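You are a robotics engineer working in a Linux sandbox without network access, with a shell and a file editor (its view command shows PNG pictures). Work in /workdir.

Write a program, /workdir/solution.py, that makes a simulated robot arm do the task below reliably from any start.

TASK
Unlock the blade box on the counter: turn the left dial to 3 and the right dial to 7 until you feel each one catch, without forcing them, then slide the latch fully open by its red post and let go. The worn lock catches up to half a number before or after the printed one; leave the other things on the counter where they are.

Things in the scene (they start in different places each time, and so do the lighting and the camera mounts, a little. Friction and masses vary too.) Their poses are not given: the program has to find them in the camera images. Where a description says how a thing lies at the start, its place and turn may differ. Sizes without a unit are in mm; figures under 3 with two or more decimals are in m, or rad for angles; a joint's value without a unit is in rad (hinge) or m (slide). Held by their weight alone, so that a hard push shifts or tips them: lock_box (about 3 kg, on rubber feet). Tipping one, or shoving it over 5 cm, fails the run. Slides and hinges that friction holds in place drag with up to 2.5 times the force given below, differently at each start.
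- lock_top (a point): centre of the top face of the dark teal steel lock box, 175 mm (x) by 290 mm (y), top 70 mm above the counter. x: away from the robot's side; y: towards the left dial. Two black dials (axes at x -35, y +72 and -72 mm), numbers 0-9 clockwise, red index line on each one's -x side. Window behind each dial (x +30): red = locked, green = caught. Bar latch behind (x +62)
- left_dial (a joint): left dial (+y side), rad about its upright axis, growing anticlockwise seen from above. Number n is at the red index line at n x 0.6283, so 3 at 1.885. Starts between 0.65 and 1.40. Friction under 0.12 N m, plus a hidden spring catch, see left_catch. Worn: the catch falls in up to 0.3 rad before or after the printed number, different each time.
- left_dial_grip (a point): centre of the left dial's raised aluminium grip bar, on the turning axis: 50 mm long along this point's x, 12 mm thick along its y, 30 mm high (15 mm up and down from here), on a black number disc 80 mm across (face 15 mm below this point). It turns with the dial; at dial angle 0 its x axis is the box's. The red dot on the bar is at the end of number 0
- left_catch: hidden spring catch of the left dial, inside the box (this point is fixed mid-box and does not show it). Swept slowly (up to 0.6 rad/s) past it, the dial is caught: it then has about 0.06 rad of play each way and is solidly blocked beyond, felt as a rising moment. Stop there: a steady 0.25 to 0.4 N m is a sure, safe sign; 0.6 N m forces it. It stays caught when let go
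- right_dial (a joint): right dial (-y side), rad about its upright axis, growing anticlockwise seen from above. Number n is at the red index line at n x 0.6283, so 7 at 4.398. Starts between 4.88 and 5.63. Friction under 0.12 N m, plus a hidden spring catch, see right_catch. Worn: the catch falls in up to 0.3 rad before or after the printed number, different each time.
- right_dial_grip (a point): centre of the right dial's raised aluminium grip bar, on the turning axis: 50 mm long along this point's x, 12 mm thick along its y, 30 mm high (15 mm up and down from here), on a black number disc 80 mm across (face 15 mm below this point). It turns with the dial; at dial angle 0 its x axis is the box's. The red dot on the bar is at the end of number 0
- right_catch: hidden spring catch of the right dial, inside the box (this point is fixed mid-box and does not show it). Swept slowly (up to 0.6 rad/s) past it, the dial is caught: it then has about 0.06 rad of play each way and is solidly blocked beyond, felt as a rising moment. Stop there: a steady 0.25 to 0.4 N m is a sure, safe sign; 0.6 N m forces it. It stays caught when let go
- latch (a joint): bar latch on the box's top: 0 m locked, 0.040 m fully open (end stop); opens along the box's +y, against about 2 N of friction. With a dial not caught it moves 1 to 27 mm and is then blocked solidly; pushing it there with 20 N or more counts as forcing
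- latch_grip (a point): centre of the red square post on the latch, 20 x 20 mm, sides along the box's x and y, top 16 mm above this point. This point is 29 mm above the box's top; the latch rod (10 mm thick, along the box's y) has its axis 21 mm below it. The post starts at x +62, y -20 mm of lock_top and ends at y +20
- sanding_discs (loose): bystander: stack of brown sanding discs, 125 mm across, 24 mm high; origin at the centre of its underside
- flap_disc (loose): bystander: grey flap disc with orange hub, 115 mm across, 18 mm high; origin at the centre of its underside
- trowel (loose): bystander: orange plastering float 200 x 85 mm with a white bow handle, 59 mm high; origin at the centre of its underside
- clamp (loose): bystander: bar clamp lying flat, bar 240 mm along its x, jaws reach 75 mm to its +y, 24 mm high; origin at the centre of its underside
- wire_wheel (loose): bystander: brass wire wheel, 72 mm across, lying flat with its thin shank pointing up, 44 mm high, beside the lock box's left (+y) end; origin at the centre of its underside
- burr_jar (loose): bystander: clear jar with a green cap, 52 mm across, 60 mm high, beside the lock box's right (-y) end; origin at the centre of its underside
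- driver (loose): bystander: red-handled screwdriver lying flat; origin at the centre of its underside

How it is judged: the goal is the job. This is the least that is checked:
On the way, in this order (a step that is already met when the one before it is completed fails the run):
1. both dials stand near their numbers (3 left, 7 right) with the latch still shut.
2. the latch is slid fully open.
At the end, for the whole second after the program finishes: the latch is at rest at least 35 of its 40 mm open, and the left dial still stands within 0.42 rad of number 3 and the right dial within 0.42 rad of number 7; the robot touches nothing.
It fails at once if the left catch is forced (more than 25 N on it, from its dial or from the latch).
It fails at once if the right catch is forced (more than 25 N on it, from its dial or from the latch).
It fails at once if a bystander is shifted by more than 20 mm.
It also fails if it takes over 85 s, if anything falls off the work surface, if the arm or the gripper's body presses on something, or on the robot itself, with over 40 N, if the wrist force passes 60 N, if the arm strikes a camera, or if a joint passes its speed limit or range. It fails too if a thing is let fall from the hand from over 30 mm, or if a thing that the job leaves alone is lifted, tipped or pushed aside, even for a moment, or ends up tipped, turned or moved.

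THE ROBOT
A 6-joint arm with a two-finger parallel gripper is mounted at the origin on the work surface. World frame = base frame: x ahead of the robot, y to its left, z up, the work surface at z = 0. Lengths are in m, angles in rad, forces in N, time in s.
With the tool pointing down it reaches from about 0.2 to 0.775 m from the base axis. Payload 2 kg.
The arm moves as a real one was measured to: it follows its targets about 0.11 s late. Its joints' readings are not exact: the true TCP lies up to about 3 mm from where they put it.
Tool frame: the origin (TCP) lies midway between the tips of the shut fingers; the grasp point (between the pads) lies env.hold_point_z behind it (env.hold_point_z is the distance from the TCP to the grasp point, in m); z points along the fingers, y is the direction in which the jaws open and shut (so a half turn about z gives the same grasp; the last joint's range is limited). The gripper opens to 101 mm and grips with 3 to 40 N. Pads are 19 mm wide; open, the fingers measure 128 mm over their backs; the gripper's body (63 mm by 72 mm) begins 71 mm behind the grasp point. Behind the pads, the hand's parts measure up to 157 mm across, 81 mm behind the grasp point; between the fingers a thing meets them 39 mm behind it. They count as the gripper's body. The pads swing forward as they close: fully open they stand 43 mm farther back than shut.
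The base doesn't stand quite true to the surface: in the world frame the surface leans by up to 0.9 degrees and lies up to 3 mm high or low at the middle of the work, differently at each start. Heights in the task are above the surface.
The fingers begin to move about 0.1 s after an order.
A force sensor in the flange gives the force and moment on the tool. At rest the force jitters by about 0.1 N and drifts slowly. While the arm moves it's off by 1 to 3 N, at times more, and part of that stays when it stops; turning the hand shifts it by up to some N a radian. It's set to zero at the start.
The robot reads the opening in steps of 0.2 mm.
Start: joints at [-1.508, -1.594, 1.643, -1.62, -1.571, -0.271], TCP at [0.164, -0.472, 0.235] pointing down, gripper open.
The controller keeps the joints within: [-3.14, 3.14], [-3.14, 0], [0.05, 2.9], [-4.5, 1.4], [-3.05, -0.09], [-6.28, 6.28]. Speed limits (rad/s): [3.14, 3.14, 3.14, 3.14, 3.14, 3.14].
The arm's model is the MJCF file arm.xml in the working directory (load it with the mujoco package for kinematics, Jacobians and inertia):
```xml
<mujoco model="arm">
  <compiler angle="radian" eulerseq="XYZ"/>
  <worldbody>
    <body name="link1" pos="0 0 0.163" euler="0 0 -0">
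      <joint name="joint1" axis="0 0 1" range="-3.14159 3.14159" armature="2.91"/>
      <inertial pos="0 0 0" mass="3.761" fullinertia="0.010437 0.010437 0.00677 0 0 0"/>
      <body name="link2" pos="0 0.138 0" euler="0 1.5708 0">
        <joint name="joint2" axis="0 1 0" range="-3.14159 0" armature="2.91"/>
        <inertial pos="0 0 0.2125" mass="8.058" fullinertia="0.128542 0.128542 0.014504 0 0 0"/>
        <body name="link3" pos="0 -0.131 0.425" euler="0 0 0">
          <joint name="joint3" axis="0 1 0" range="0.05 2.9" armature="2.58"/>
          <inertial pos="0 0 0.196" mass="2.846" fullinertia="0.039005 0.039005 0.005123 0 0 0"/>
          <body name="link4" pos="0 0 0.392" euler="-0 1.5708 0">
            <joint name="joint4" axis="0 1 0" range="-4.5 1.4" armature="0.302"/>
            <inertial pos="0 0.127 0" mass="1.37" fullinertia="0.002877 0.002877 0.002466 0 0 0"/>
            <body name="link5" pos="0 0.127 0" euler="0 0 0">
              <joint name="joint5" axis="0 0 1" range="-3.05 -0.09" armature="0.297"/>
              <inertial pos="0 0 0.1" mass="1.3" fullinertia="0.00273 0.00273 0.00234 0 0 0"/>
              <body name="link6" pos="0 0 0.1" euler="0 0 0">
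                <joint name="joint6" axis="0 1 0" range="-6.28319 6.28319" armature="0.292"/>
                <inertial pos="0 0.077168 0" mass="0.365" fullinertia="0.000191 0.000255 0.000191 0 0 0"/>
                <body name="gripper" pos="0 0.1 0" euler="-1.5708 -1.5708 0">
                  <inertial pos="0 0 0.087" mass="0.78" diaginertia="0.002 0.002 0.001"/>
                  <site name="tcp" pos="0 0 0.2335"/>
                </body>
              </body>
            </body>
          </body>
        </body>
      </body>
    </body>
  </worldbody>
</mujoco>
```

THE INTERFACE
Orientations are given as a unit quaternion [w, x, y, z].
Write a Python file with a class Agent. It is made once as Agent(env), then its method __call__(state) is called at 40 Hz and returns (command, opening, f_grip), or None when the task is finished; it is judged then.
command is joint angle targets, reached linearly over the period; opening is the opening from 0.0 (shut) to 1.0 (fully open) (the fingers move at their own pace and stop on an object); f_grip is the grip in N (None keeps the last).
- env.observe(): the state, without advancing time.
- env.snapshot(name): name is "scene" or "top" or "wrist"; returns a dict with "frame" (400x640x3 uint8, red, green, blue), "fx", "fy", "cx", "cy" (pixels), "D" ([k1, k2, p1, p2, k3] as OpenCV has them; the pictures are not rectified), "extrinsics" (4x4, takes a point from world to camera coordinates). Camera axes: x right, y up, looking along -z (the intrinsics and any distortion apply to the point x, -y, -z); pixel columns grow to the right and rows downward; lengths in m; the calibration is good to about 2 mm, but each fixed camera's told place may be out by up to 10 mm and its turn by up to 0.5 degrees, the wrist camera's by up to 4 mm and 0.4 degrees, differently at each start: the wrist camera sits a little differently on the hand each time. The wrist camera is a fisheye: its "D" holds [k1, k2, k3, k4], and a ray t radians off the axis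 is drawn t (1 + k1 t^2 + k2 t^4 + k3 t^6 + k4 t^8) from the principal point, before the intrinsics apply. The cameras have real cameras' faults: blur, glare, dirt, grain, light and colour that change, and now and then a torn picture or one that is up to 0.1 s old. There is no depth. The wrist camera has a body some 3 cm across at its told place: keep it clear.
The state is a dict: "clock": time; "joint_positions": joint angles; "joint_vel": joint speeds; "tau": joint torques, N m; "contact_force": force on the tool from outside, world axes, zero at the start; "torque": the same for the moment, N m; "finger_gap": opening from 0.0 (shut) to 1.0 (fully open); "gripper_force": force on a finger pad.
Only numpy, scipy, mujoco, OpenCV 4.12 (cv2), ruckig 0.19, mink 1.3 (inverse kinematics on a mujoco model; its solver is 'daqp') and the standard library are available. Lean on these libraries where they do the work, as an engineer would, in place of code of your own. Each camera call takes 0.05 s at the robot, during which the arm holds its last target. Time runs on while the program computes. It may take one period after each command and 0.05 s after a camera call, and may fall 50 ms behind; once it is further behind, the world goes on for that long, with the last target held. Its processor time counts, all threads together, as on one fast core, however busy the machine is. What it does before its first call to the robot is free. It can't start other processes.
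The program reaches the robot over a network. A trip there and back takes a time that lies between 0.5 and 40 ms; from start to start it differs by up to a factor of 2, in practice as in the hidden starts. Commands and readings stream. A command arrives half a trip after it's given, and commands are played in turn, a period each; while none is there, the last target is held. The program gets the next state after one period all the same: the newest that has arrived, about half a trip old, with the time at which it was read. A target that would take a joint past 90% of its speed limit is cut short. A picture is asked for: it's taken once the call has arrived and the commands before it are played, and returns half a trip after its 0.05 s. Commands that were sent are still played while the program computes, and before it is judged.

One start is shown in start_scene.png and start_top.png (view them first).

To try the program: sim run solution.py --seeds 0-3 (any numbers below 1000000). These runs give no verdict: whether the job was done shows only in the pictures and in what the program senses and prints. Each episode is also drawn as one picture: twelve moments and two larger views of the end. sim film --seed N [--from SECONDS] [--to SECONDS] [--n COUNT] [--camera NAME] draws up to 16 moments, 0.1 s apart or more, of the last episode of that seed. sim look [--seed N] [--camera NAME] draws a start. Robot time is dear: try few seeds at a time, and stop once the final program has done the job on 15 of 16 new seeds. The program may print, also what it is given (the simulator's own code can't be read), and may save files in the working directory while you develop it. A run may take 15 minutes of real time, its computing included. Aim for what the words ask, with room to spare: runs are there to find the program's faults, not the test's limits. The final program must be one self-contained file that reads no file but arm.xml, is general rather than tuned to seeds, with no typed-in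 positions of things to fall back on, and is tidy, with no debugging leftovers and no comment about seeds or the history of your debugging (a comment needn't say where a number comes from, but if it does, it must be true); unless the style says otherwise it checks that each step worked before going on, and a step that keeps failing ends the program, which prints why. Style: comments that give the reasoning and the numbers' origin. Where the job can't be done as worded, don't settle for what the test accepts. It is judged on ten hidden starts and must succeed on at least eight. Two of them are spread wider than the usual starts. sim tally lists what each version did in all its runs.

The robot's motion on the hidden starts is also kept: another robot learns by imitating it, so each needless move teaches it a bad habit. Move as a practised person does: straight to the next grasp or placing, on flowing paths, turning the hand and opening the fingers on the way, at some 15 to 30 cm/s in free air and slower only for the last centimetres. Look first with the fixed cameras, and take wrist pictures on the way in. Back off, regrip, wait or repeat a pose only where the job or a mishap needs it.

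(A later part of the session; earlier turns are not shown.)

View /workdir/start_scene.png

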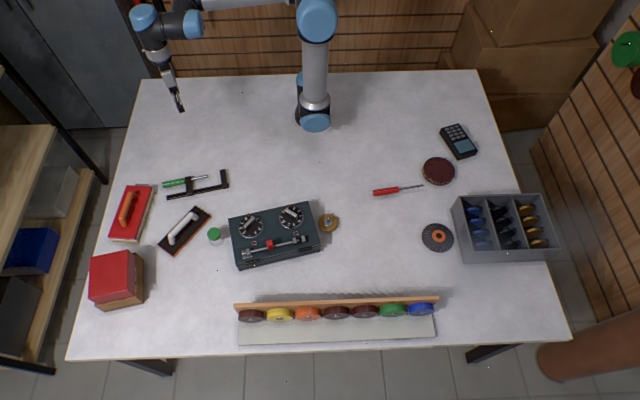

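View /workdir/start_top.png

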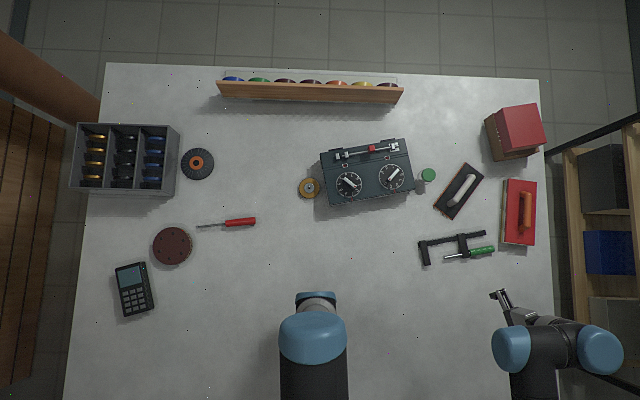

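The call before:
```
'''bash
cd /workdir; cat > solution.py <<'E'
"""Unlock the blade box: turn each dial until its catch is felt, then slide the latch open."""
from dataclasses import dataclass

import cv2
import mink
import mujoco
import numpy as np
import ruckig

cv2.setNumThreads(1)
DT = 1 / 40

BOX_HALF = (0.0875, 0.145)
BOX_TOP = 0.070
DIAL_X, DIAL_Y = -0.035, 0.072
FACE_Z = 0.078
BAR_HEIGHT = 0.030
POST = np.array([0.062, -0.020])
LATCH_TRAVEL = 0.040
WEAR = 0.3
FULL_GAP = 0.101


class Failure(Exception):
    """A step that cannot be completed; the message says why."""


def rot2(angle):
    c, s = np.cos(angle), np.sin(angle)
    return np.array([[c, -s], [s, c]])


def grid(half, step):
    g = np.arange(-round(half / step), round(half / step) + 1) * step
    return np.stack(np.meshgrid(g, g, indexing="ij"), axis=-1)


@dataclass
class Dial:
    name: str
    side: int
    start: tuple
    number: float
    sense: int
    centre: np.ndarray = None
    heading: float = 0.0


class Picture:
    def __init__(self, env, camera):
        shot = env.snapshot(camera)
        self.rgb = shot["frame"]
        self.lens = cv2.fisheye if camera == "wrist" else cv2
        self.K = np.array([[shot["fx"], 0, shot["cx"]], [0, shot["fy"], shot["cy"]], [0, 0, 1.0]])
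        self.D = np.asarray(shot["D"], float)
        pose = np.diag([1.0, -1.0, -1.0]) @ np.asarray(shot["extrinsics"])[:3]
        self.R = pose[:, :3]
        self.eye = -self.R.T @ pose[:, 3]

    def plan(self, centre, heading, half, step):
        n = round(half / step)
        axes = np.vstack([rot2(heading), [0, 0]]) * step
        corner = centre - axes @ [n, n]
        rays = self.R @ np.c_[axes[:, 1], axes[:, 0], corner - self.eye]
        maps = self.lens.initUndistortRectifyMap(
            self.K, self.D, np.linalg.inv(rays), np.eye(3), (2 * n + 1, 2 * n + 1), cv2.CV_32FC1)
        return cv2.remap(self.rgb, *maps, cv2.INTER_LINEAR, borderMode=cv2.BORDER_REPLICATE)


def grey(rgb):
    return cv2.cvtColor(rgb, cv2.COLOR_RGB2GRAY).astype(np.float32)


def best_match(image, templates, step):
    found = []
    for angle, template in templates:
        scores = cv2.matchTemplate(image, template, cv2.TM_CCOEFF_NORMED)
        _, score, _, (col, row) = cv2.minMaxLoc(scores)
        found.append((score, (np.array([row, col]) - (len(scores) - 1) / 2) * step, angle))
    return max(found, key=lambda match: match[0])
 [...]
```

```text
seed 0: ran (28.24 s)
  peaks (forces smoothed over 0.04 s; joint_speed as a share of its limit): {'wrist_N': 14.08, 'joint_speed': 0.21}
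  printed:
    -0.29999999999999916 [Dial(name='right', side=-1, start=(4.88, 5.63), number=4.398, sense=-1, centre=array([ 0.51028577, -0.14844102,  0.078     ]), heading=np.float64(5.255000000000002)), Dial(name='left', side=1, start=(0.65, 1.4), number=1.885, sense=1, centre=array([ 0.55284068, -0.01087257,  0.078     ]), heading=np.float64(0.9650000000000014))]
    0.9642782058638177 Dial(name='right', side=-1, start=(4.88, 5.63), number=4.398, sense=-1, centre=array([ 0.5035606 , -0.14812884,  0.08068588]), heading=np.float64(5.2900226472982075)) [-0.00672517  0.00031218  0.00268588]
    angle 4.440712617879554
    0.9591713249457058 Dial(name='left', side=1, start=(0.65, 1.4), number=1.885, sense=1, centre=array([ 0.54585109, -0.00853198,  0.08190271]), heading=np.float64(0.978155462433526)) [-0.00698959  0.00234059  0.00390271]
    angle 1.6178840163572288
    yaw -0.2941585119921655 0.1458672357332723
    /workdir/dev/r_215382222.pkl
seed 0 drawn, picture: /workdir/pics/film_6_0.png
1 run
  0.00 p  163.8 -472.4 235.0 -1.237 a  163.8 -472.4 235.0 -1.237 F   0.0   0.0   0.0 M  0.00 -0.00  0.000 g 100.9  0.0 229 go
  0.16 p  165.8 -470.5 234.6 -1.236 a  163.9 -472.4 235.0 -1.237 F  -0.1  -0.3  -0.0 M -0.01 -0.01 -0.002 g 100.9  0.0  0 go
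  0.26 p  174.6 -462.3 232.7 -1.230 a  165.2 -471.1 234.7 -1.236 F  -0.1  -0.9  -0.1 M -0.13 -0.06  0.003 g  95.5  0.0  2 go
  0.36 p  191.3 -446.7 229.0 -1.220 a  171.6 -465.2 233.2 -1.233 F  -1.1  -1.5   0.8 M -0.19 -0.07 -0.006 g  86.0  0.0  0 go
  0.46 p  212.5 -426.9 224.4 -1.208 a  185.5 -452.3 230.2 -1.225 F   0.3  -1.3   0.5 M -0.18 -0.05 -0.004 g  73.3  0.0  0 go
  0.56 p  234.2 -406.6 219.8 -1.195 a  205.0 -434.3 226.1 -1.213 F  -1.7  -1.0  -1.3 M -0.06 -0.00  0.005 g  57.6  0.0  0 go
  0.66 p  255.8 -386.4 215.1 -1.182 a  226.4 -414.4 221.5 -1.200 F  -1.0  -1.0  -0.1 M -0.03  0.00  0.004 g  40.1  0.0  0 go
  0.76 p  277.5 -366.1 210.4 -1.169 a  248.0 -394.2 216.9 -1.187 F   0.3  -3.9   1.2 M -0.04 -0.00  0.008 g  36.0  0.0  1 go
  0.86 p  299.1 -345.9 205.7 -1.155 a  269.6 -374.0 212.2 -1.173 F   1.8  -0.9  -0.2 M -0.03 -0.00 -0.001 g  36.0  0.0  0 go
  0.96 p  320.7 -325.7 201.0 -1.142 a  291.2 -353.8 207.5 -1.160 F  -0.0  -2.5  -0.6 M -0.02  0.02  0.001 g  36.0  0.0  1 go
  1.06 p  342.4 -305.4 196.3 -1.129 a  312.9 -333.5 202.8 -1.147 F  -1.6  -0.8  -0.0 M -0.04  0.01  0.002 g  36.0  0.0  2 go
  1.16 p  364.0 -285.2 191.7 -1.116 a  334.5 -313.3 198.1 -1.134 F  -0.5  -0.5  -0.1 M -0.03  0.01 -0.000 g  36.0  0.0  0 go
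  1.26 p  385.7 -265.0 187.0 -1.103 a  356.1 -293.1 193.5 -1.121 F  -1.1  -1.7  -0.1 M -0.03  0.02  0.010 g  36.0  0.0  2 go
  1.36 p  407.3 -244.7 182.3 -1.090 a  377.8 -272.9 188.8 -1.108 F  -3.0  -0.3  -1.4 M -0.04  0.04  0.003 g  36.0  0.0  0 go
  1.46 p  429.0 -224.5 177.6 -1.077 a  399.4 -252.7 184.1 -1.095 F  -0.4  -1.5  -1.1 M -0.04  0.02 -0.002 g  36.0  0.0  1 go
  1.56 p  450.6 -204.2 172.9 -1.064 a  421.0 -232.4 179.4 -1.082 F  -2.2  -2.1   0.3 M -0.06  0.05  0.001 g  36.0  0.0  0 go
  1.66 p  472.2 -184.0 168.2 -1.051 a  442.6 -212.2 174.8 -1.069 F  -0.8  -1.1   0.7 M -0.05  0.06  0.015 g  36.0  0.0  0 go
  1.76 p  492.0 -165.6 164.0 -1.039 a  464.2 -192.0 170.1 -1.056 F  -2.0  -1.5  -1.4 M -0.04  0.05  0.007 g  36.0  0.0  0 go
  1.86 p  504.9 -153.5 161.2 -1.031 a  484.5 -172.9 165.7 -1.044 F   0.4  -0.5  -0.6 M  0.07  0.08 -0.003 g  36.0  0.0  0 go
  1.96 p  509.8 -148.9 160.1 -1.028 a  499.7 -158.5 162.3 -1.034 F  -0.2  -0.3  -0.6 M  0.13  0.09  0.005 g  36.0  0.0  1 go
  2.06 p  510.3 -148.4 160.0 -1.028 a  507.5 -150.9 160.5 -1.029 F  -1.4  -0.8  -0.4 M  0.08  0.08  0.005 g  36.0  0.0  0 go
  2.16 p  510.3 -148.4 160.0 -1.028 a  509.8 -148.8 160.0 -1.028 F  -1.8  -1.7  -0.8 M -0.02  0.07  0.013 g  36.0  0.0  2 go
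  2.26 p  510.3 -148.4 160.0 -1.028 a  510.2 -148.5 160.0 -1.028 F  -1.5  -1.8  -0.5 M -0.07  0.06  0.011 g  36.0  0.0  1 go
  2.42 p  510.3 -148.4 160.0 -1.028 a  510.3 -148.4 160.0 -1.028 F  -1.7  -2.0  -0.5 M -0.07  0.07  0.011 g  36.0  0.0 35 go
  2.52 p  510.3 -148.4 159.9 -1.028 a  510.3 -148.4 160.0 -1.028 F  -1.5  -2.0  -0.5 M -0.07  0.06  0.004 g  36.0  0.0  0 down
  2.62 p  509.9 -148.4 156.3 -1.026 a  510.3 -148.5 159.9 -1.028 F  -1.2  -1.9  -0.3 M -0.07  0.06  0.003 g  36.0  0.0  1 down
  2.73 p  509.1 -148.4 147.6 -1.022 a  510.1 -148.5 157.5 -1.027 F  -1.5  -1.3  -0.6 M -0.05  0.05  0.005 g  36.0  0.0  0 down
  2.83 p  508.1 -148.3 137.6 -1.017 a  509.5 -148.5 150.7 -1.023 F  -1.7  -1.6   0.6 M -0.05  0.04  0.008 g  36.0  0.0  1 down
  2.92 p  507.1 -148.3 127.7 -1.012 a  508.5 -148.4 141.3 -1.019 F  -0.6  -0.7  -0.2 M -0.05  0.05  0.006 g  36.0  0.0  3 down
  3.02 p  506.1 -148.2 117.7 -1.007 a  507.5 -148.3 131.4 -1.013 F  -0.5  -2.3   1.1 M -0.05  0.05  0.016 g  36.0  0.0  5 down
  3.12 p  505.1 -148.2 107.8 -1.001 a  506.5 -148.3 121.4 -1.008 F  -1.4  -1.6  -0.4 M -0.07  0.04  0.009 g  36.0  0.0  0 down
  3.23 p  504.2 -148.2  98.1 -0.996 a  505.6 -148.2 111.5 -1.003 F  -0.6  -2.4   0.6 M -0.06  0.05  0.010 g  36.0  0.0  1 down
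  3.33 p  503.6 -148.1  92.5 -0.994 a  504.6 -148.2 101.8 -0.998 F  -0.2  -1.7  -0.6 M -0.06  0.06  0.012 g  36.0  0.0  2 down
  3.42 p  503.6 -148.1  91.7 -0.993 a  503.7 -148.1  94.7 -0.995 F  -1.7  -2.4  -0.4 M -0.06  0.07  0.009 g  36.0  0.0  0 down
  3.52 p  503.6 -148.1  91.7 -0.993 a  503.5 -148.1  92.1 -0.994 F  -1.8  -1.7  -0.4 M -0.06  0.08  0.022 g  36.0  0.0  0 down
  3.62 p  503.6 -148.1  91.7 -0.993 a  503.5 -148.1  91.7 -0.993 F  -1.9  -2.0  -0.2 M -0.06  0.07  0.014 g  36.0  0.0  2 down
  3.73 p  503.6 -148.1  91.7 -0.993 a  503.6 -148.1  91.7 -0.993 F  -2.0  -2.2  -0.1 M -0.06  0.07  0.014 g  36.0  0.0  1 down
  3.83 p  503.6 -148.1  91.7 -0.993 a  503.6 -148.1  91.7 -0.993 F  -2.0  -2.2  -0.1 M -0.06  0.07  0.010 g  36.0  0.0  0 close
  3.92 p  503.6 -148.1  91.7 -0.993 a  503.6 -148.1  91.7 -0.993 F  -1.9  -2.0  -0.3 M -0.06  0.07  0.017 g  28.9  0.0  0 close
  4.03 p  503.6 -148.1  91.7 -0.993 a  503.6 -148.1  91.7 -0.993 F  -1.8  -2.0  -0.2 M -0.05  0.07  0.011 g  16.2  0.0  3 close
  4.12 p  503.6 -148.1  91.7 -0.993 a  504.0 -147.8  91.9 -0.993 F  -2.4   2.1   1.8 M  1.33  0.26 -0.047 g  11.5 12.7  0 close
  4.22 p  503.6 -148.1  91.7 -0.993 a  504.1 -147.8  91.9 -0.993 F  -2.2   2.1   1.7 M  1.30  0.24 -0.045 g  11.5 12.7  0 close
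  4.33 p  503.6 -148.1  91.7 -0.993 a  504.1 -147.8  91.9 -0.993 F  -2.3   2.1   1.5 M  1.30  0.24 -0.038 g  11.5 12.7  0 close
  4.42 p  503.6 -148.1  91.7 -0.993 a  504.1 -147.8  91.9 -0.993 F  -2.4   2.2   1.7 M  1.30  0.23 -0.050 g  11.5 12.7  2 close
  4.53 p  503.6 -148.1  91.7 -0.993 a  504.1 -147.8  91.9 -0.993 F  -2.5   2.2   1.7 M  1.30  0.24 -0.048 g  11.5 12.7  0 close
  4.62 p  503.6 -148.1  91.7 -0.993 a  504.1 -147.8  91.9 -0.993 F  -2.3   2.0   1.6 M  1.30  0.24 -0.043 g  11.5 12.7  0 close
  4.72 p  503.6 -148.1  91.7 -0.993 a  504.0 -147.8  91.9 -0.993 F  -2.3   2.3   1.6 M  1.30  0.23 -0.041 g  11.5 12.7  3 close
  4.83 p  503.6 -148.1  91.7 -0.993 a  504.0 -147.8  91.9 -0.993 F  -2.4   2.0   1.6 M  1.30  0.24 -0.043 g  11.5 12.7  0 close
  4.92 p  503.6 -148.1  91.7 -0.993 a  504.1 -147.8  91.9 -0.993 F  -2.3   2.0   1.6 M  1.30  0.23 -0.042 g  11.5 12.7  0 close
  5.03 p  503.6 -148.1  91.7 -0.996 a  504.0 -147.8  91.9 -0.993 F  -2.4   2.1   1.6 M  1.30  0.25 -0.042 g  11.5 12.7  1 turn
  5.12 p  503.6 -148.1  91.7 -1.008 a  504.1 -147.8  91.9 -0.995 F  -2.5   1.6   1.5 M  1.30  0.24 -0.002 g  11.5 12.7  2 turn
  5.22 p  503.6 -148.1  91.7 -1.028 a  504.1 -147.8  91.9 -1.004 F  -1.7   2.2   1.9 M  1.31  0.28  0.127 g  11.5 12.7  2 turn
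  5.33 p  503.6 -148.1  91.7 -1.048 a  504.1 -147.8  91.9 -1.021 F  -2.0   2.8   0.9 M  1.43  0.26  0.134 g  11.5 12.7  1 turn
  5.42 p  503.6 -148.1  91.7 -1.068 a  504.1 -147.8  91.9 -1.040 F  -1.8   3.0   1.3 M  1.55  0.24  0.148 g  11.5 12.7  2 turn
  5.53 p  503.6 -148.1  91.7 -1.088 a  504.1 -147.8  91.9 -1.060 F  -1.3   3.5   1.5 M  1.67  0.25  0.144 g  11.5 12.7  1 turn
  5.62 p  503.6 -148.1  91.7 -1.108 a  504.2 -147.7  91.9 -1.080 F  -1.9   4.0   1.0 M  1.79  0.27  0.147 g  11.5 12.7  4 turn
  5.72 p  503.6 -148.1  91.7 -1.128 a  504.2 -147.7  91.9 -1.100 F  -0.7   5.0   1.2 M  1.93  0.26  0.133 g  11.5 12.6  2 turn
  5.83 p  503.6 -148.1  91.7 -1.148 a  504.3 -147.7  91.9 -1.120 F  -1.2   5.3   0.6 M  2.06  0.28  0.136 g  11.5 12.6  0 turn
  5.92 p  503.6 -148.1  91.7 -1.168 a  504.3 -147.7  91.9 -1.140 F  -1.0   6.3   0.9 M  2.19  0.28  0.127 g  11.5 12.6  0 turn
  6.03 p  503.6 -148.1  91.7 -1.188 a  504.3 -147.7  91.9 -1.160 F  -1.6   6.6   0.4 M  2.33  0.32  0.122 g  11.5 12.5  2 turn
  6.12 p  503.6 -148.1  91.7 -1.208 a  504.4 -147.6  91.9 -1.180 F  -1.6   7.1  -0.3 M  2.46  0.33  0.123 g  11.5 12.5  2 turn
  6.22 p  503.6 -148.1  91.7 -1.228 a  504.4 -147.6  91.9 -1.200 F  -0.6   7.1  -0.4 M  2.59  0.34  0.118 g  11.5 12.5  0 turn
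  6.33 p  503.6 -148.1  91.7 -1.248 a  504.4 -147.6  91.9 -1.220 F  -1.1   7.7  -0.0 M  2.73  0.38  0.124 g  11.5 12.4  1 turn
  6.42 p  503.6 -148.1  91.7 -1.268 a  504.5 -147.6  92.0 -1.240 F  -1.2   8.2  -1.1 M  2.85  0.40  0.132 g  11.5 12.4  0 turn
  6.53 p  503.6 -148.1  91.7 -1.288 a  504.5 -147.6  92.0 -1.260 F  -0.8   8.7  -1.1 M  2.99  0.43  0.138 g  11.5 12.4  0 turn
  6.62 p  503.6 -148.1  91.7 -1.308 a  504.5 -147.6  92.0 -1.280 F  -1.4   9.4  -1.1 M  3.11  0.48  0.142 g  11.5 12.3  0 turn
  6.72 p  503.6 -148.1  91.7 -1.328 a  504.6 -147.5  91.9 -1.300 F  -1.3  10.8  -1.3 M  3.25  0.52  0.145 g  11.5 12.3  0 turn
  6.83 p  503.6 -148.1  91.7 -1.348 a  504.6 -147.5  92.0 -1.320 F  -1.3  11.1  -1.8 M  3.36  0.56  0.149 g  11.5 12.3  0 turn
  6.92 p  503.6 -148.1  91.7 -1.368 a  504.7 -147.5  92.0 -1.340 F  -1.9  11.1  -1.6 M  3.50  0.60  0.153 g  11.5 12.2  0 turn
  7.03 p  503.6 -148.1  91.7 -1.388 a  504.7 -147.5  92.0 -1.360 F  -1.1  11.9  -2.6 M  3.63  0.64  0.155 g  11.5 12.2  0 turn
  7.12 p  503.6 -148.1  91.7 -1.408 a  504.7 -147.5  92.0 -1.380 F  -1.8  12.2  -2.0 M  3.77  0.70  0.161 g  11.5 12.2  4 turn
  7.22 p  503.6 -148.1  91.7 -1.428 a  504.8 -147.5  92.0 -1.400 F  -2.0  13.3  -2.8 M  3.91  0.74  0.162 g  11.5 12.2  3 turn
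  7.33 p  503.6 -148.1  91.7 -1.448 a  504.8 -147.5  92.0 -1.420 F  -1.6  14.3  -3.2 M  4.03  0.79  0.159 g  11.5 12.1  3 turn
  7.42 p  503.6 -148.1  91.7 -1.468 a  504.7 -147.5  92.0 -1.440 F  -2.1  12.7  -2.7 M  3.71  0.89  0.147 g  11.5 12.2  0 turn
  7.53 p  503.6 -148.1  91.7 -1.488 a  504.7 -147.5  92.0 -1.460 F  -2.3  13.5  -2.6 M  3.72  0.97  0.136 g  11.5 12.1  0 turn
  7.62 p  503.6 -148.1  91.7 -1.508 a  504.7 -147.5  92.0 -1.480 F  -2.5  13.3  -3.3 M  3.71  1.02  0.112 g  11.5 12.1  0 turn
  7.72 p  503.6 -148.1  91.7 -1.528 a  504.7 -147.5  92.0 -1.500 F  -2.8  13.2  -3.0 M  3.69  1.09  0.127 g  11.5 12.1  0 turn
  7.83 p  503.6 -148.1  91.7 -1.548 a  504.7 -147.5  92.0 -1.520 F  -2.8  13.7  -2.8 M  3.66  1.14  0.130 g  11.5 12.1  1 turn
  7.92 p  503.6 -148.1  91.7 -1.568 a  504.7 -147.5  92.0 -1.540 F  -3.2  13.7  -2.2 M  3.64  1.20  0.130 g  11.5 12.1  0 turn
  8.03 p  503.6 -148.1  91.7 -1.588 a  504.7 -147.5  92.0 -1.560 F  -2.8  13.7  -2.8 M  3.61  1.25  0.130 g  11.5 12.1  1 turn
  8.12 p  503.6 -148.1  91.7 -1.608 a  504.7 -147.5  92.0 -1.580 F  -3.1  13.5  -2.4 M  3.59  1.31  0.143 g  11.5 12.1  0 turn
  8.22 p  503.6 -148.1  91.7 -1.628 a  504.7 -147.5  92.0 -1.600 F  -3.1  13.6  -2.1 M  3.55  1.35  0.138 g  11.5 12.1  1 turn
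  8.32 p  503.6 -148.1  91.7 -1.648 a  504.7 -147.5  92.0 -1.620 F  -2.2  13.8  -2.0 M  3.53  1.38  0.154 g  11.5 12.1  1 turn
  8.43 p  503.6 -148.1  91.7 -1.668 a  504.7 -147.5  92.0 -1.640 F  -3.0  13.8  -2.3 M  3.49  1.43  0.177 g  11.5 12.1  0 turn
  8.53 p  503.6 -148.1  91.7 -1.688 a  504.7 -147.6  92.0 -1.660 F  -3.7  13.9  -2.8 M  3.45  1.48  0.200 g  11.5 12.2  0 turn
  8.62 p  503.6 -148.1  91.7 -1.708 a  504.7 -147.6  92.0 -1.680 F  -2.7  14.3  -3.1 M  3.42  1.51  0.187 g  11.5 12.2  1 turn
  8.72 p  503.6 -148.1  91.7 -1.728 a  504.7 -147.6  92.0 -1.700 F  -3.6  14.8  -2.4 M  3.43  1.55  0.154 g  11.5 12.1  0 turn
  8.82 p  503.6 -148.1  91.7 -1.748 a  504.7 -147.6  92.0 -1.720 F  -3.9  14.4  -3.4 M  3.41  1.61  0.136 g  11.5 12.1  2 turn
  8.93 p  503.6 -148.1  91.7 -1.768 a  504.7 -147.6  92.0 -1.740 F  -3.6  14.3  -2.4 M  3.41  1.63  0.112 g  11.5 12.0  1 turn
  9.03 p  503.6 -148.1  91.7 -1.788 a  504.7 -147.6  92.0 -1.760 F  -3.4  14.5  -2.5 M  3.36  1.64  0.101 g  11.5 12.0  0 turn
  9.12 p  503.6 -148.1  91.7 -1.808 a  504.7 -147.6  92.0 -1.780 F  -3.8  14.7  -2.5 M  3.35  1.69  0.101 g  11.5 12.0  0 turn
  9.22 p  503.6 -148.1  91.7 -1.828 a  504.7 -147.7  92.0 -1.800 F  -3.7  14.6  -3.1 M  3.33  1.72  0.108 g  11.5 12.0  0 turn
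  9.32 p  503.6 -148.1  91.7 -1.848 a  504.7 -147.7  92.0 -1.820 F  -4.4  15.2  -2.8 M  3.31  1.76  0.109 g  11.5 12.0  1 turn
  9.43 p  503.6 -148.1  91.7 -1.868 a  504.7 -147.7  92.0 -1.840 F  -4.3  15.0  -2.6 M  3.27  1.77  0.109 g  11.5 12.0  0 turn
  9.53 p  503.6 -148.1  91.7 -1.888 a  504.7 -147.7  92.0 -1.860 F  -4.4  15.4  -3.4 M  3.27  1.81  0.091 g  11.5 12.0  0 turn
  9.62 p  503.6 -148.1  91.7 -1.908 a  504.7 -147.7  92.0 -1.880 F  -4.6  16.0  -2.7 M  3.26  1.84  0.065 g  11.5 12.0  2 turn
  9.72 p  503.6 -148.1  91.7 -1.928 a  504.7 -147.7  92.0 -1.900 F  -4.2  15.4  -3.6 M  3.25  1.85  0.045 g  11.5 12.0  0 turn
  9.82 p  503.6 -148.1  91.7 -1.948 a  504.7 -147.7  92.0 -1.920 F  -4.6  16.1  -3.2 M  3.24  1.87  0.016 g  11.5 12.0  0 turn
  9.93 p  503.6 -148.1  91.7 -1.968 a  504.7 -147.8  92.0 -1.940 F  -4.8  16.0  -3.3 M  3.26  1.88 -0.036 g  11.5 12.0  0 turn
 10.03 p  503.6 -148.1  91.7 -1.988 a  504.7 -147.8  92.0 -1.960 F  -5.2  15.4  -4.2 M  3.20  1.94  0.034 g  11.5 11.9  2 turn
 10.12 p  503.6 -148.1  91.7 -2.008 a  504.7 -147.8  92.0 -1.980 F  -5.9  16.4  -3.9 M  3.31  2.03  0.118 g  11.5 11.9  0 turn
 10.22 p  503.6 -148.1  91.7 -2.028 a  504.7 -147.8  92.0 -2.000 F  -5.1  15.3  -3.0 M  3.10  1.98  0.111 g  11.5 12.0  0 turn
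 10.32 p  503.6 -148.1  91.7 -2.048 a  504.7 -147.8  92.0 -2.020 F  -5.1  16.3  -3.0 M  3.06  1.98  0.107 g  11.5 12.0  2 turn
 10.43 p  503.6 -148.1  91.7 -2.068 a  504.7 -147.8  92.0 -2.040 F  -5.4  16.3  -3.1 M  3.04  2.01  0.115 g  11.5 12.0  0 turn
 10.53 p  503.6 -148.1  91.7 -2.088 a  504.6 -147.9  92.0 -2.060 F  -5.3  16.1  -3.2 M  3.01  2.01  0.120 g  11.5 12.0  0 turn
 10.62 p  503.6 -148.1  91.7 -2.108 a  504.7 -147.9  92.0 -2.080 F  -5.3  16.7  -3.0 M  3.00  2.03  0.112 g  11.5 12.0  3 turn
 10.72 p  503.6 -148.1  91.7 -2.128 a  504.7 -147.9  92.0 -2.100 F  -5.3  16.7  -3.0 M  2.97  2.03  0.114 g  11.5 12.0  2 turn
 10.82 p  503.6 -148.1  91.7 -2.143 a  504.6 -147.9  92.0 -2.120 F  -5.0  16.4  -2.9 M  2.85  2.05  0.253 g  11.5 12.4  0 hold
 10.93 p  503.6 -148.1  91.7 -2.143 a  504.6 -147.9  92.0 -2.137 F  -5.5  16.1  -3.2 M  2.77  2.07  0.344 g  11.5 13.8  1 hold
 11.03 p  503.6 -148.1  91.7 -2.143 a  504.6 -147.9  92.0 -2.141 F  -5.7  15.8  -2.9 M  2.71  2.06  0.361 g  11.5 14.3  0 hold
< truncated lines 123-160 >
...   0.8   7.8   0.5 M  0.26 -0.00  0.024 g  36.0  0.0  0 down
 15.06 p  545.9   -8.5  92.9 -2.163 a  546.1   -8.6  96.5 -2.164 F   0.5   7.7   0.1 M  0.28 -0.02  0.017 g  36.0  0.0  1 down
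 15.16 p  545.9   -8.5  92.9 -2.163 a  545.8   -8.5  93.5 -2.164 F   0.7   7.5  -0.3 M  0.26 -0.03  0.012 g  36.0  0.0  0 down
 15.26 p  545.9   -8.5  92.9 -2.163 a  545.8   -8.5  93.0 -2.163 F   0.8   8.0   0.2 M  0.27 -0.01  0.013 g  36.0  0.0  0 down
 15.36 p  545.9   -8.5  92.9 -2.163 a  545.8   -8.5  92.9 -2.163 F   0.8   8.3   0.2 M  0.28 -0.01  0.008 g  36.0  0.0  0 down
 15.46 p  545.9   -8.5  92.9 -2.163 a  545.9   -8.5  92.9 -2.163 F   0.6   8.2   0.4 M  0.28 -0.01  0.018 g  36.0  0.0  0 close
 15.56 p  545.9   -8.5  92.9 -2.163 a  545.9   -8.5  92.9 -2.163 F   1.0   8.2   0.2 M  0.28 -0.02  0.015 g  32.0  0.0  0 close
 15.66 p  545.9   -8.5  92.9 -2.163 a  545.9   -8.5  92.9 -2.163 F   0.7   8.3  -0.1 M  0.28 -0.02  0.017 g  19.3  0.0  0 close
 15.76 p  545.9   -8.5  92.9 -2.163 a  546.6   -9.1  93.3 -2.164 F  -0.1  15.6  -0.3 M  2.44  0.12  0.006 g  11.3 13.8  2 close
 15.86 p  545.9   -8.5  92.9 -2.163 a  546.6   -9.1  93.3 -2.164 F   0.0  15.3  -0.3 M  2.44  0.11  0.010 g  11.3 13.8  3 close
 15.96 p  545.9   -8.5  92.9 -2.163 a  546.6   -9.1  93.3 -2.164 F   0.0  15.3  -0.3 M  2.43  0.13  0.005 g  11.3 13.8  0 close
 16.06 p  545.9   -8.5  92.9 -2.163 a  546.6   -9.1  93.3 -2.164 F  -0.1  15.5  -0.4 M  2.43  0.12  0.004 g  11.3 13.8  2 close
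 16.16 p  545.9   -8.5  92.9 -2.163 a  546.6   -9.1  93.3 -2.164 F  -0.2  15.3  -0.4 M  2.43  0.12  0.001 g  11.3 13.8  1 close
 16.26 p  545.9   -8.5  92.9 -2.163 a  546.6   -9.1  93.3 -2.164 F  -0.2  15.3  -0.3 M  2.43  0.13  0.008 g  11.3 13.8  0 close
 16.36 p  545.9   -8.5  92.9 -2.163 a  546.6   -9.1  93.3 -2.164 F  -0.2  15.4  -0.2 M  2.44  0.12  0.004 g  11.3 13.8  0 close
 16.46 p  545.9   -8.5  92.9 -2.163 a  546.6   -9.1  93.3 -2.164 F   0.0  15.5  -0.2 M  2.43  0.11  0.001 g  11.3 13.8  1 close
 16.56 p  545.9   -8.5  92.9 -2.163 a  546.6   -9.1  93.3 -2.164 F   0.1  15.3  -0.3 M  2.43  0.11  0.011 g  11.3 13.8  0 close
 16.66 p  545.9   -8.5  92.9 -2.162 a  546.6   -9.1  93.3 -2.164 F  -0.0  15.4  -0.2 M  2.44  0.12  0.003 g  11.3 13.8  0 turn
 16.76 p  545.9   -8.5  92.9 -2.152 a  546.6   -9.1  93.3 -2.163 F  -0.2  15.1  -0.3 M  2.43  0.12 -0.014 g  11.3 13.8  0 turn
 16.86 p  545.9   -8.5  92.9 -2.133 a  546.6   -9.1  93.3 -2.156 F   0.0  15.4  -0.1 M  2.40  0.11 -0.104 g  11.3 13.9  1 turn
 16.96 p  545.9   -8.5  92.9 -2.113 a  546.6   -9.1  93.3 -2.140 F   0.9  14.7  -0.1 M  2.26  0.03 -0.115 g  11.3 14.0  0 turn
 17.06 p  545.9   -8.5  92.9 -2.093 a  546.5   -9.1  93.3 -2.121 F   0.6  14.2   1.0 M  2.10 -0.01 -0.112 g  11.3 14.1  2 turn
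 17.16 p  545.9   -8.5  92.9 -2.073 a  546.5   -9.0  93.3 -2.101 F   0.6  12.8   1.3 M  1.94 -0.09 -0.123 g  11.3 14.1  0 turn
 17.26 p  545.9   -8.5  92.9 -2.053 a  546.5   -9.0  93.3 -2.081 F   1.3  12.5   1.1 M  1.78 -0.15 -0.126 g  11.3 14.1  1 turn
 17.36 p  545.9   -8.5  92.9 -2.033 a  546.4   -9.0  93.3 -2.061 F   1.9  11.8   1.3 M  1.60 -0.21 -0.111 g  11.3 14.1  1 turn
 17.46 p  545.9   -8.5  92.9 -2.013 a  546.4   -8.9  93.3 -2.041 F   2.0  11.0   1.5 M  1.42 -0.28 -0.109 g  11.3 14.1  1 turn
 17.56 p  545.9   -8.5  92.9 -1.993 a  546.4   -8.9  93.3 -2.021 F   1.9   9.9   1.1 M  1.24 -0.31 -0.106 g  11.3 14.2  0 turn
 17.66 p  545.9   -8.5  92.9 -1.973 a  546.3   -8.9  93.3 -2.001 F   1.8   9.0   2.2 M  1.06 -0.36 -0.110 g  11.3 14.2  0 turn
 17.76 p  545.9   -8.5  92.9 -1.953 a  546.3   -8.9  93.3 -1.981 F   2.0   8.3   2.7 M  0.88 -0.38 -0.116 g  11.3 14.3  1 turn
 17.86 p  545.9   -8.5  92.9 -1.933 a  546.2   -8.9  93.3 -1.961 F   1.5   8.1   2.9 M  0.72 -0.41 -0.116 g  11.3 14.3  0 turn
 17.96 p  545.9   -8.5  92.9 -1.913 a  546.2   -8.9  93.3 -1.941 F   1.8   7.2   4.1 M  0.56 -0.45 -0.131 g  11.3 14.4  0 turn
 18.06 p  545.9   -8.5  92.9 -1.893 a  546.2   -8.8  93.3 -1.921 F   2.2   7.0   4.1 M  0.38 -0.46 -0.124 g  11.3 14.4  0 turn
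 18.16 p  545.9   -8.5  92.9 -1.873 a  546.1   -8.8  93.3 -1.901 F   2.5   6.1   4.0 M  0.21 -0.49 -0.134 g  11.3 14.5  1 turn
 18.26 p  545.9   -8.5  92.9 -1.853 a  546.1   -8.8  93.3 -1.881 F   2.9   5.3   4.5 M  0.04 -0.51 -0.164 g  11.3 14.6  0 turn
 18.36 p  545.9   -8.5  92.9 -1.833 a  546.0   -8.8  93.3 -1.861 F   2.9   4.9   5.5 M -0.13 -0.54 -0.188 g  11.3 14.7  1 turn
 18.46 p  545.9   -8.5  92.9 -1.823 a  546.0   -8.8  93.3 -1.841 F   2.9   4.1   5.5 M -0.28 -0.54 -0.203 g  11.3 14.8  1 hold
 18.56 p  545.9   -8.5  92.9 -1.823 a  546.0   -8.8  93.3 -1.828 F   2.7   3.2   6.2 M -0.40 -0.53 -0.189 g  11.3 14.8  0 hold
 18.66 p  545.9   -8.5  92.9 -1.823 a  546.0   -8.8  93.3 -1.824 F   2.5   3.7   5.4 M -0.44 -0.53 -0.168 g  11.3 14.7  1 hold
 18.76 p  545.9   -8.5  92.9 -1.823 a  546.0   -8.8  93.3 -1.824 F   2.5   3.4   5.7 M -0.44 -0.53 -0.170 g  11.3 14.7  0 hold
 18.86 p  545.9   -8.5  92.9 -1.823 a  546.0   -8.8  93.3 -1.824 F   2.4   3.5   5.7 M -0.44 -0.53 -0.174 g  11.3 14.7  2 hold
 18.96 p  545.9   -8.5  92.9 -1.823 a  546.0   -8.8  93.3 -1.824 F   2.7   3.5   5.7 M -0.43 -0.53 -0.175 g  11.3 14.7  1 hold
 19.06 p  545.9   -8.5  92.9 -1.823 a  546.0   -8.8  93.3 -1.824 F   2.7   3.4   5.8 M -0.43 -0.52 -0.178 g  11.3 14.7  0 hold
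 19.22 p  545.9   -8.5  92.9 -1.823 a  546.0   -8.8  93.3 -1.824 F   2.5   3.5   5.6 M -0.43 -0.54 -0.173 g  11.3 14.7  0 open
 19.32 p  545.9   -8.5  92.9 -1.823 a  546.0   -8.8  93.2 -1.824 F   1.1   5.1  -0.2 M  0.16  0.04  0.009 g  12.6  0.0  1 open
 19.42 p  545.9   -8.5  92.9 -1.823 a  545.9   -8.5  92.9 -1.823 F   1.4   5.1   0.1 M  0.16 -0.04  0.004 g  24.8  0.0  1 open
 19.52 p  545.9   -8.5  92.9 -1.823 a  545.9   -8.5  92.9 -1.823 F   1.3   5.1   0.1 M  0.18 -0.03  0.008 g  35.7  0.0  0 open
 19.62 p  545.9   -8.5  92.9 -1.823 a  545.9   -8.5  92.9 -1.823 F   1.2   5.1   0.0 M  0.16 -0.03  0.002 g  36.0  0.0  0 open
 19.72 p  545.9   -8.5  92.9 -1.823 a  545.9   -8.5  92.9 -1.823 F   1.2   5.0   0.1 M  0.17 -0.04  0.001 g  36.0  0.0  0 open
 19.82 p  545.9   -8.5  93.1 -1.823 a  545.8   -8.5  92.9 -1.823 F   1.3   5.1   0.1 M  0.17 -0.03  0.006 g  36.0  0.0  0 open
 19.92 p  545.9   -8.5  98.4 -1.823 a  545.8   -8.5  93.1 -1.823 F   1.4   5.2  -0.3 M  0.18 -0.03  0.011 g  36.0  0.0  0 open
 20.02 p  545.9   -8.5 111.7 -1.823 a  545.6   -8.5  96.5 -1.823 F   0.9   4.9  -2.0 M  0.16 -0.02  0.005 g  36.0  0.0  0 open
 20.12 p  545.9   -8.5 126.7 -1.823 a  545.7   -8.5 106.9 -1.823 F   1.5   5.6  -0.9 M  0.16 -0.02  0.016 g  36.0  0.0  1 open
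 20.22 p  545.9   -8.5 141.4 -1.823 a  545.9   -8.5 121.1 -1.823 F   1.9   4.2  -0.1 M  0.17 -0.04  0.005 g  36.0  0.0  0 open
 20.32 p  545.9   -8.5 151.1 -1.823 a  546.0   -8.6 135.8 -1.823 F   0.7   5.8  -0.2 M  0.17 -0.03  0.007 g  36.0  0.0  0 open
 20.42 p  545.9   -8.5 152.9 -1.823 a  546.1   -8.6 147.4 -1.823 F   0.8   5.5   0.4 M  0.19 -0.02  0.003 g  36.0  0.0  0 open
 20.52 p  547.6  -11.7 152.9 -1.825 a  546.1   -8.6 152.1 -1.823 F   1.2   4.9   0.1 M  0.16 -0.02  0.010 g  36.0  0.0  1 go
 20.62 p  557.1  -28.5 152.9 -1.831 a  547.1  -10.6 152.9 -1.824 F  -0.2   4.7  -0.6 M  0.02  0.15  0.006 g  43.0  0.0  0 go
 20.72 p  571.6  -54.3 152.9 -1.840 a  554.0  -22.6 153.1 -1.828 F   0.7   3.9  -1.6 M  0.00  0.16  0.004 g  44.0  0.0  0 go
 20.82 p  586.3  -80.4 152.9 -1.849 a  566.7  -44.9 153.2 -1.836 F   1.4   4.1  -0.9 M  0.13  0.01  0.006 g  44.0  0.0  0 go
 20.92 p  600.8 -106.1 152.9 -1.858 a  581.1  -70.5 153.1 -1.845 F   2.2   4.5  -1.9 M  0.16 -0.01  0.004 g  44.0  0.0  1 go
 21.02 p  610.1 -122.7 152.9 -1.864 a  595.5  -96.2 153.1 -1.855 F   1.3   5.3  -0.2 M  0.26 -0.09  0.004 g  44.0  0.0  0 go
 21.12 p  611.7 -125.6 152.9 -1.865 a  606.4 -116.1 152.8 -1.862 F   1.3   7.6  -0.3 M  0.38 -0.21  0.007 g  44.0  0.0  0 go
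 21.22 p  611.7 -125.6 152.9 -1.865 a  610.7 -124.1 152.7 -1.865 F   1.6   6.9   0.6 M  0.28 -0.10  0.018 g  44.0  0.0  1 go
 21.32 p  611.7 -125.6 152.9 -1.865 a  611.6 -125.4 152.7 -1.865 F   0.5   5.0  -0.5 M  0.19 -0.02  0.009 g  44.0  0.0  0 go
 21.48 p  611.7 -125.6 151.7 -1.865 a  611.7 -125.6 152.9 -1.865 F   0.5   5.0   0.2 M  0.17 -0.01  0.007 g  44.0  0.0  2 go
 21.57 p  611.7 -125.6 145.3 -1.865 a  611.8 -125.6 152.1 -1.865 F   0.3   5.1   0.2 M  0.18 -0.00  0.012 g  44.0  0.0  1 go
 21.68 p  611.7 -125.6 135.4 -1.865 a  611.9 -125.7 147.6 -1.865 F   0.8   5.1   0.4 M  0.18 -0.02  0.011 g  44.0  0.0  0 go
 21.77 p  611.7 -125.6 125.4 -1.865 a  611.9 -125.6 139.0 -1.865 F   0.0   5.5   0.2 M  0.19 -0.02  0.010 g  44.0  0.0  2 go
 21.88 p  611.7 -125.6 115.4 -1.865 a  611.8 -125.6 129.1 -1.865 F   1.7   5.7   0.4 M  0.18 -0.03 -0.001 g  44.0  0.0  0 go
 21.98 p  611.7 -125.6 105.9 -1.865 a  611.8 -125.6 119.2 -1.865 F   1.3   4.8   0.6 M  0.18 -0.02 -0.006 g  44.0  0.0  0 go
 22.07 p  611.7 -125.6 100.8 -1.865 a  611.7 -125.6 109.5 -1.865 F   1.5   5.8   0.4 M  0.19 -0.03  0.007 g  44.0  0.0  1 go
 22.18 p  611.7 -125.6 100.3 -1.865 a  611.6 -125.5 102.8 -1.865 F   1.2   5.4  -0.8 M  0.19 -0.03  0.000 g  44.0  0.0  0 go
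 22.27 p  611.7 -125.6 100.3 -1.865 a  611.6 -125.6 100.6 -1.865 F   1.0   5.1  -0.2 M  0.18 -0.02 -0.002 g  44.0  0.0  0 go
 22.38 p  611.7 -125.6 100.3 -1.865 a  611.7 -125.6 100.3 -1.865 F   0.6   5.5   0.1 M  0.18 -0.02  0.015 g  44.0  0.0  1 go
 22.48 p  611.7 -125.6 100.3 -1.865 a  611.7 -125.6 100.3 -1.865 F   0.7   5.7   0.0 M  0.18 -0.01  0.004 g  44.0  0.0  1 go
 22.57 p  611.7 -125.6 100.3 -1.865 a  611.7 -125.6 100.3 -1.865 F   0.7   5.2   0.1 M  0.18 -0.02  0.012 g  44.0  0.0  1 close
 22.68 p  611.7 -125.6 100.3 -1.865 a  611.7 -125.6 100.3 -1.865 F   1.1   5.5  -0.2 M  0.19 -0.02  0.007 g  36.8  0.0  0 close
 22.77 p  611.7 -125.6 100.3 -1.865 a  611.7 -125.6 100.3 -1.865 F   0.9   5.5  -0.3 M  0.20 -0.02  0.004 g  24.1  0.0  0 close
 22.88 p  611.7 -125.6 100.3 -1.865 a  612.1 -125.7 100.5 -1.865 F   0.7   7.3   0.9 M  0.91  0.01  0.097 g  19.4 12.8  0 close
 22.98 p  611.7 -125.6 100.3 -1.865 a  612.1 -125.7 100.5 -1.865 F   0.5   7.5   0.9 M  0.91  0.01  0.102 g  19.4 12.8  1 close
 23.07 p  611.7 -125.6 100.3 -1.865 a  612.1 -125.7 100.5 -1.865 F   0.8   7.6   1.0 M  0.91  0.00  0.099 g  19.4 12.8  1 close
 23.18 p  611.7 -125.6 100.3 -1.865 a  612.1 -125.7 100.5 -1.865 F   0.8   7.4   1.0 M  0.91  0.01  0.096 g  19.4 12.8  0 close
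 23.27 p  611.7 -125.6 100.3 -1.865 a  612.1 -125.7 100.5 -1.865 F   0.6   7.4   0.7 M  0.91  0.00  0.094 g  19.4 12.8  0 close
 23.38 p  611.7 -125.6 100.3 -1.865 a  612.1 -125.7 100.5 -1.865 F   0.6   7.4   0.7 M  0.92  0.00  0.101 g  19.4 12.8  2 close
 23.48 p  611.7 -125.6 100.3 -1.865 a  612.1 -125.7 100.5 -1.865 F   0.9   7.5   0.8 M  0.91  0.01  0.094 g  19.4 12.8  2 close
 23.57 p  611.7 -125.6 100.3 -1.865 a  612.1 -125.7 100.5 -1.865 F   0.7   7.4   0.9 M  0.92  0.01  0.100 g  19.4 12.8  2 close
 23.68 p  611.7 -125.6 100.3 -1.865 a  612.1 -125.7 100.5 -1.865 F   0.9   7.4   1.0 M  0.91  0.01  0.112 g  19.4 12.8  1 close
 23.77 p  611.8 -125.4 100.3 -1.865 a  612.1 -125.7 100.5 -1.865 F   0.7   7.5   1.0 M  0.91  0.01  0.100 g  19.4 12.8  0 slide
 23.88 p  612.2 -124.1 100.3 -1.865 a  612.1 -125.6 100.5 -1.865 F   1.9   7.4   1.4 M  0.89 -0.35  0.102 g  19.4 12.8  0 slide
 23.98 p  612.8 -122.2 100.3 -1.865 a  612.2 -125.3 100.5 -1.865 F   6.4   7.3   0.4 M  0.81 -1.68  0.119 g  19.4 12.8  1 slide
 24.07 p  613.3 -120.3 100.3 -1.865 a  612.6 -123.8 100.5 -1.865 F   5.7   7.3  -0.5 M  0.78 -1.65  0.135 g  19.4 12.8  0 slide
 24.18 p  613.9 -118.4 100.3 -1.865 a  613.2 -121.9 100.5 -1.865 F   6.2   7.3   0.9 M  0.74 -1.66  0.113 g  19.4 12.8  0 slide
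 24.27 p  614.5 -116.5 100.3 -1.865 a  613.8 -120.0 100.5 -1.865 F   6.4   7.6   1.1 M  0.73 -1.66  0.120 g  19.4 12.8  0 slide
 24.38 p  615.1 -114.6 100.3 -1.865 a  614.4 -118.1 100.6 -1.865 F   6.3   7.1   1.3 M  0.70 -1.67  0.123 g  19.4 12.9  0 slide
 24.48 p  615.7 -112.7 100.3 -1.865 a  614.9 -116.2 100.6 -1.865 F   6.7   6.4   1.4 M  0.64 -1.66  0.120 g  19.4 12.9  1 slide
 24.57 p  616.2 -110.8 100.3 -1.865 a  615.5 -114.3 100.6 -1.865 F   6.0   7.0   1.6 M  0.62 -1.65  0.120 g  19.4 12.9  0 slide
 24.68 p  616.8 -108.8 100.3 -1.865 a  616.1 -112.3 100.6 -1.865 F   6.1   6.3   2.0 M  0.57 -1.66  0.120 g  19.4 12.9  0 slide
 24.77 p  617.4 -106.9 100.3 -1.865 a  616.7 -110.4 100.6 -1.865 F   6.4   6.0   1.9 M  0.54 -1.65  0.119 g  19.4 12.9  0 slide
 24.88 p  617.8 -105.5 100.3 -1.865 a  617.2 -108.9 100.6 -1.866 F  11.9   6.1   1.6 M  0.47 -3.48  0.151 g  19.4 12.9  0 hold
 24.98 p  617.8 -105.5 100.3 -1.865 a  617.4 -108.1 100.6 -1.866 F  15.0   6.0   1.8 M  0.30 -4.38  0.196 g  19.4 13.1  0 hold
 25.07 p  617.8 -105.5 100.3 -1.865 a  617.5 -107.7 100.6 -1.866 F  15.3   6.1   1.8 M  0.29 -4.49  0.212 g  19.4 13.2  0 hold
 25.18 p  617.8 -105.5 100.3 -1.865 a  617.5 -107.6 100.6 -1.866 F  15.4   5.9   1.8 M  0.29 -4.51  0.207 g  19.4 13.2  0 hold
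 25.27 p  617.8 -105.5 100.3 -1.865 a  617.5 -107.7 100.6 -1.866 F  15.3   5.9   1.8 M  0.28 -4.52  0.207 g  19.4 13.2  0 hold
 25.38 p  617.8 -105.5 100.3 -1.865 a  617.5 -107.6 100.6 -1.866 F  15.3   6.0   1.8 M  0.28 -4.51  0.217 g  19.4 13.2 17 hold
 25.53 p  617.8 -105.5 100.3 -1.865 a  617.5 -107.6 100.6 -1.866 F  15.2   5.8   2.0 M  0.29 -4.51  0.220 g  19.4 13.2  2 hold
 25.63 p  617.8 -105.5 100.3 -1.865 a  617.8 -105.7 100.3 -1.865 F   1.3   5.6  -0.1 M  0.18 -0.02  0.009 g  29.8  0.0  0 hold
 25.73 p  617.8 -105.5 100.3 -1.865 a  617.8 -105.5 100.3 -1.865 F   1.3   5.5   0.4 M  0.19 -0.04  0.017 g  42.6  0.0  0 hold
 25.83 p  617.8 -105.5 100.3 -1.865 a  617.8 -105.5 100.3 -1.865 F   1.4   5.8   0.1 M  0.19 -0.03  0.008 g  44.0  0.0  0 hold
 25.93 p  617.8 -105.5 100.3 -1.865 a  617.8 -105.5 100.3 -1.865 F   1.4   5.9   0.2 M  0.19 -0.03  0.005 g  44.0  0.0  0 hold
 26.03 p  617.8 -105.5 100.3 -1.865 a  617.8 -105.5 100.3 -1.865 F   1.3   5.7   0.2 M  0.19 -0.04  0.011 g  44.0  0.0  2 hold
 26.13 p  617.8 -105.5 103.7 -1.865 a  617.8 -105.5 100.3 -1.865 F   1.4   5.6  -0.4 M  0.19 -0.04 -0.000 g  44.0  0.0  1 hold
 26.23 p  617.8 -105.5 115.3 -1.865 a  617.7 -105.4 102.4 -1.865 F   1.4   5.3  -1.2 M  0.18 -0.03  0.011 g  44.0  0.0  1 hold
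 26.33 p  617.8 -105.5 130.3 -1.865 a  617.6 -105.4 111.0 -1.865 F   1.6   6.2  -0.9 M  0.18 -0.03  0.014 g  44.0  0.0  1 hold
 26.43 p  617.8 -105.5 145.3 -1.865 a  617.8 -105.5 124.8 -1.865 F   2.5   6.3  -0.7 M  0.19 -0.04  0.000 g  44.0  0.0  0 hold
 26.53 p  617.8 -105.5 156.9 -1.865 a  617.9 -105.5 139.6 -1.865 F   0.4   5.7  -1.2 M  0.17 -0.02  0.012 g  44.0  0.0  0 hold
 26.63 p  617.8 -105.5 160.3 -1.865 a  618.1 -105.6 152.5 -1.865 F   0.3   4.7   0.6 M  0.18 -0.03  0.002 g  44.0  0.0  0 hold
 26.73 p  617.8 -105.5 160.3 -1.865 a  618.1 -105.6 158.9 -1.865 F   1.7   5.5   0.1 M  0.18 -0.02  0.006 g  44.0  0.0  0 hold
 26.83 p  617.8 -105.5 160.3 -1.865 a  617.9 -105.5 160.2 -1.865 F   1.4   5.4  -0.2 M  0.19 -0.04  0.006 g  44.0  0.0  1 hold
```

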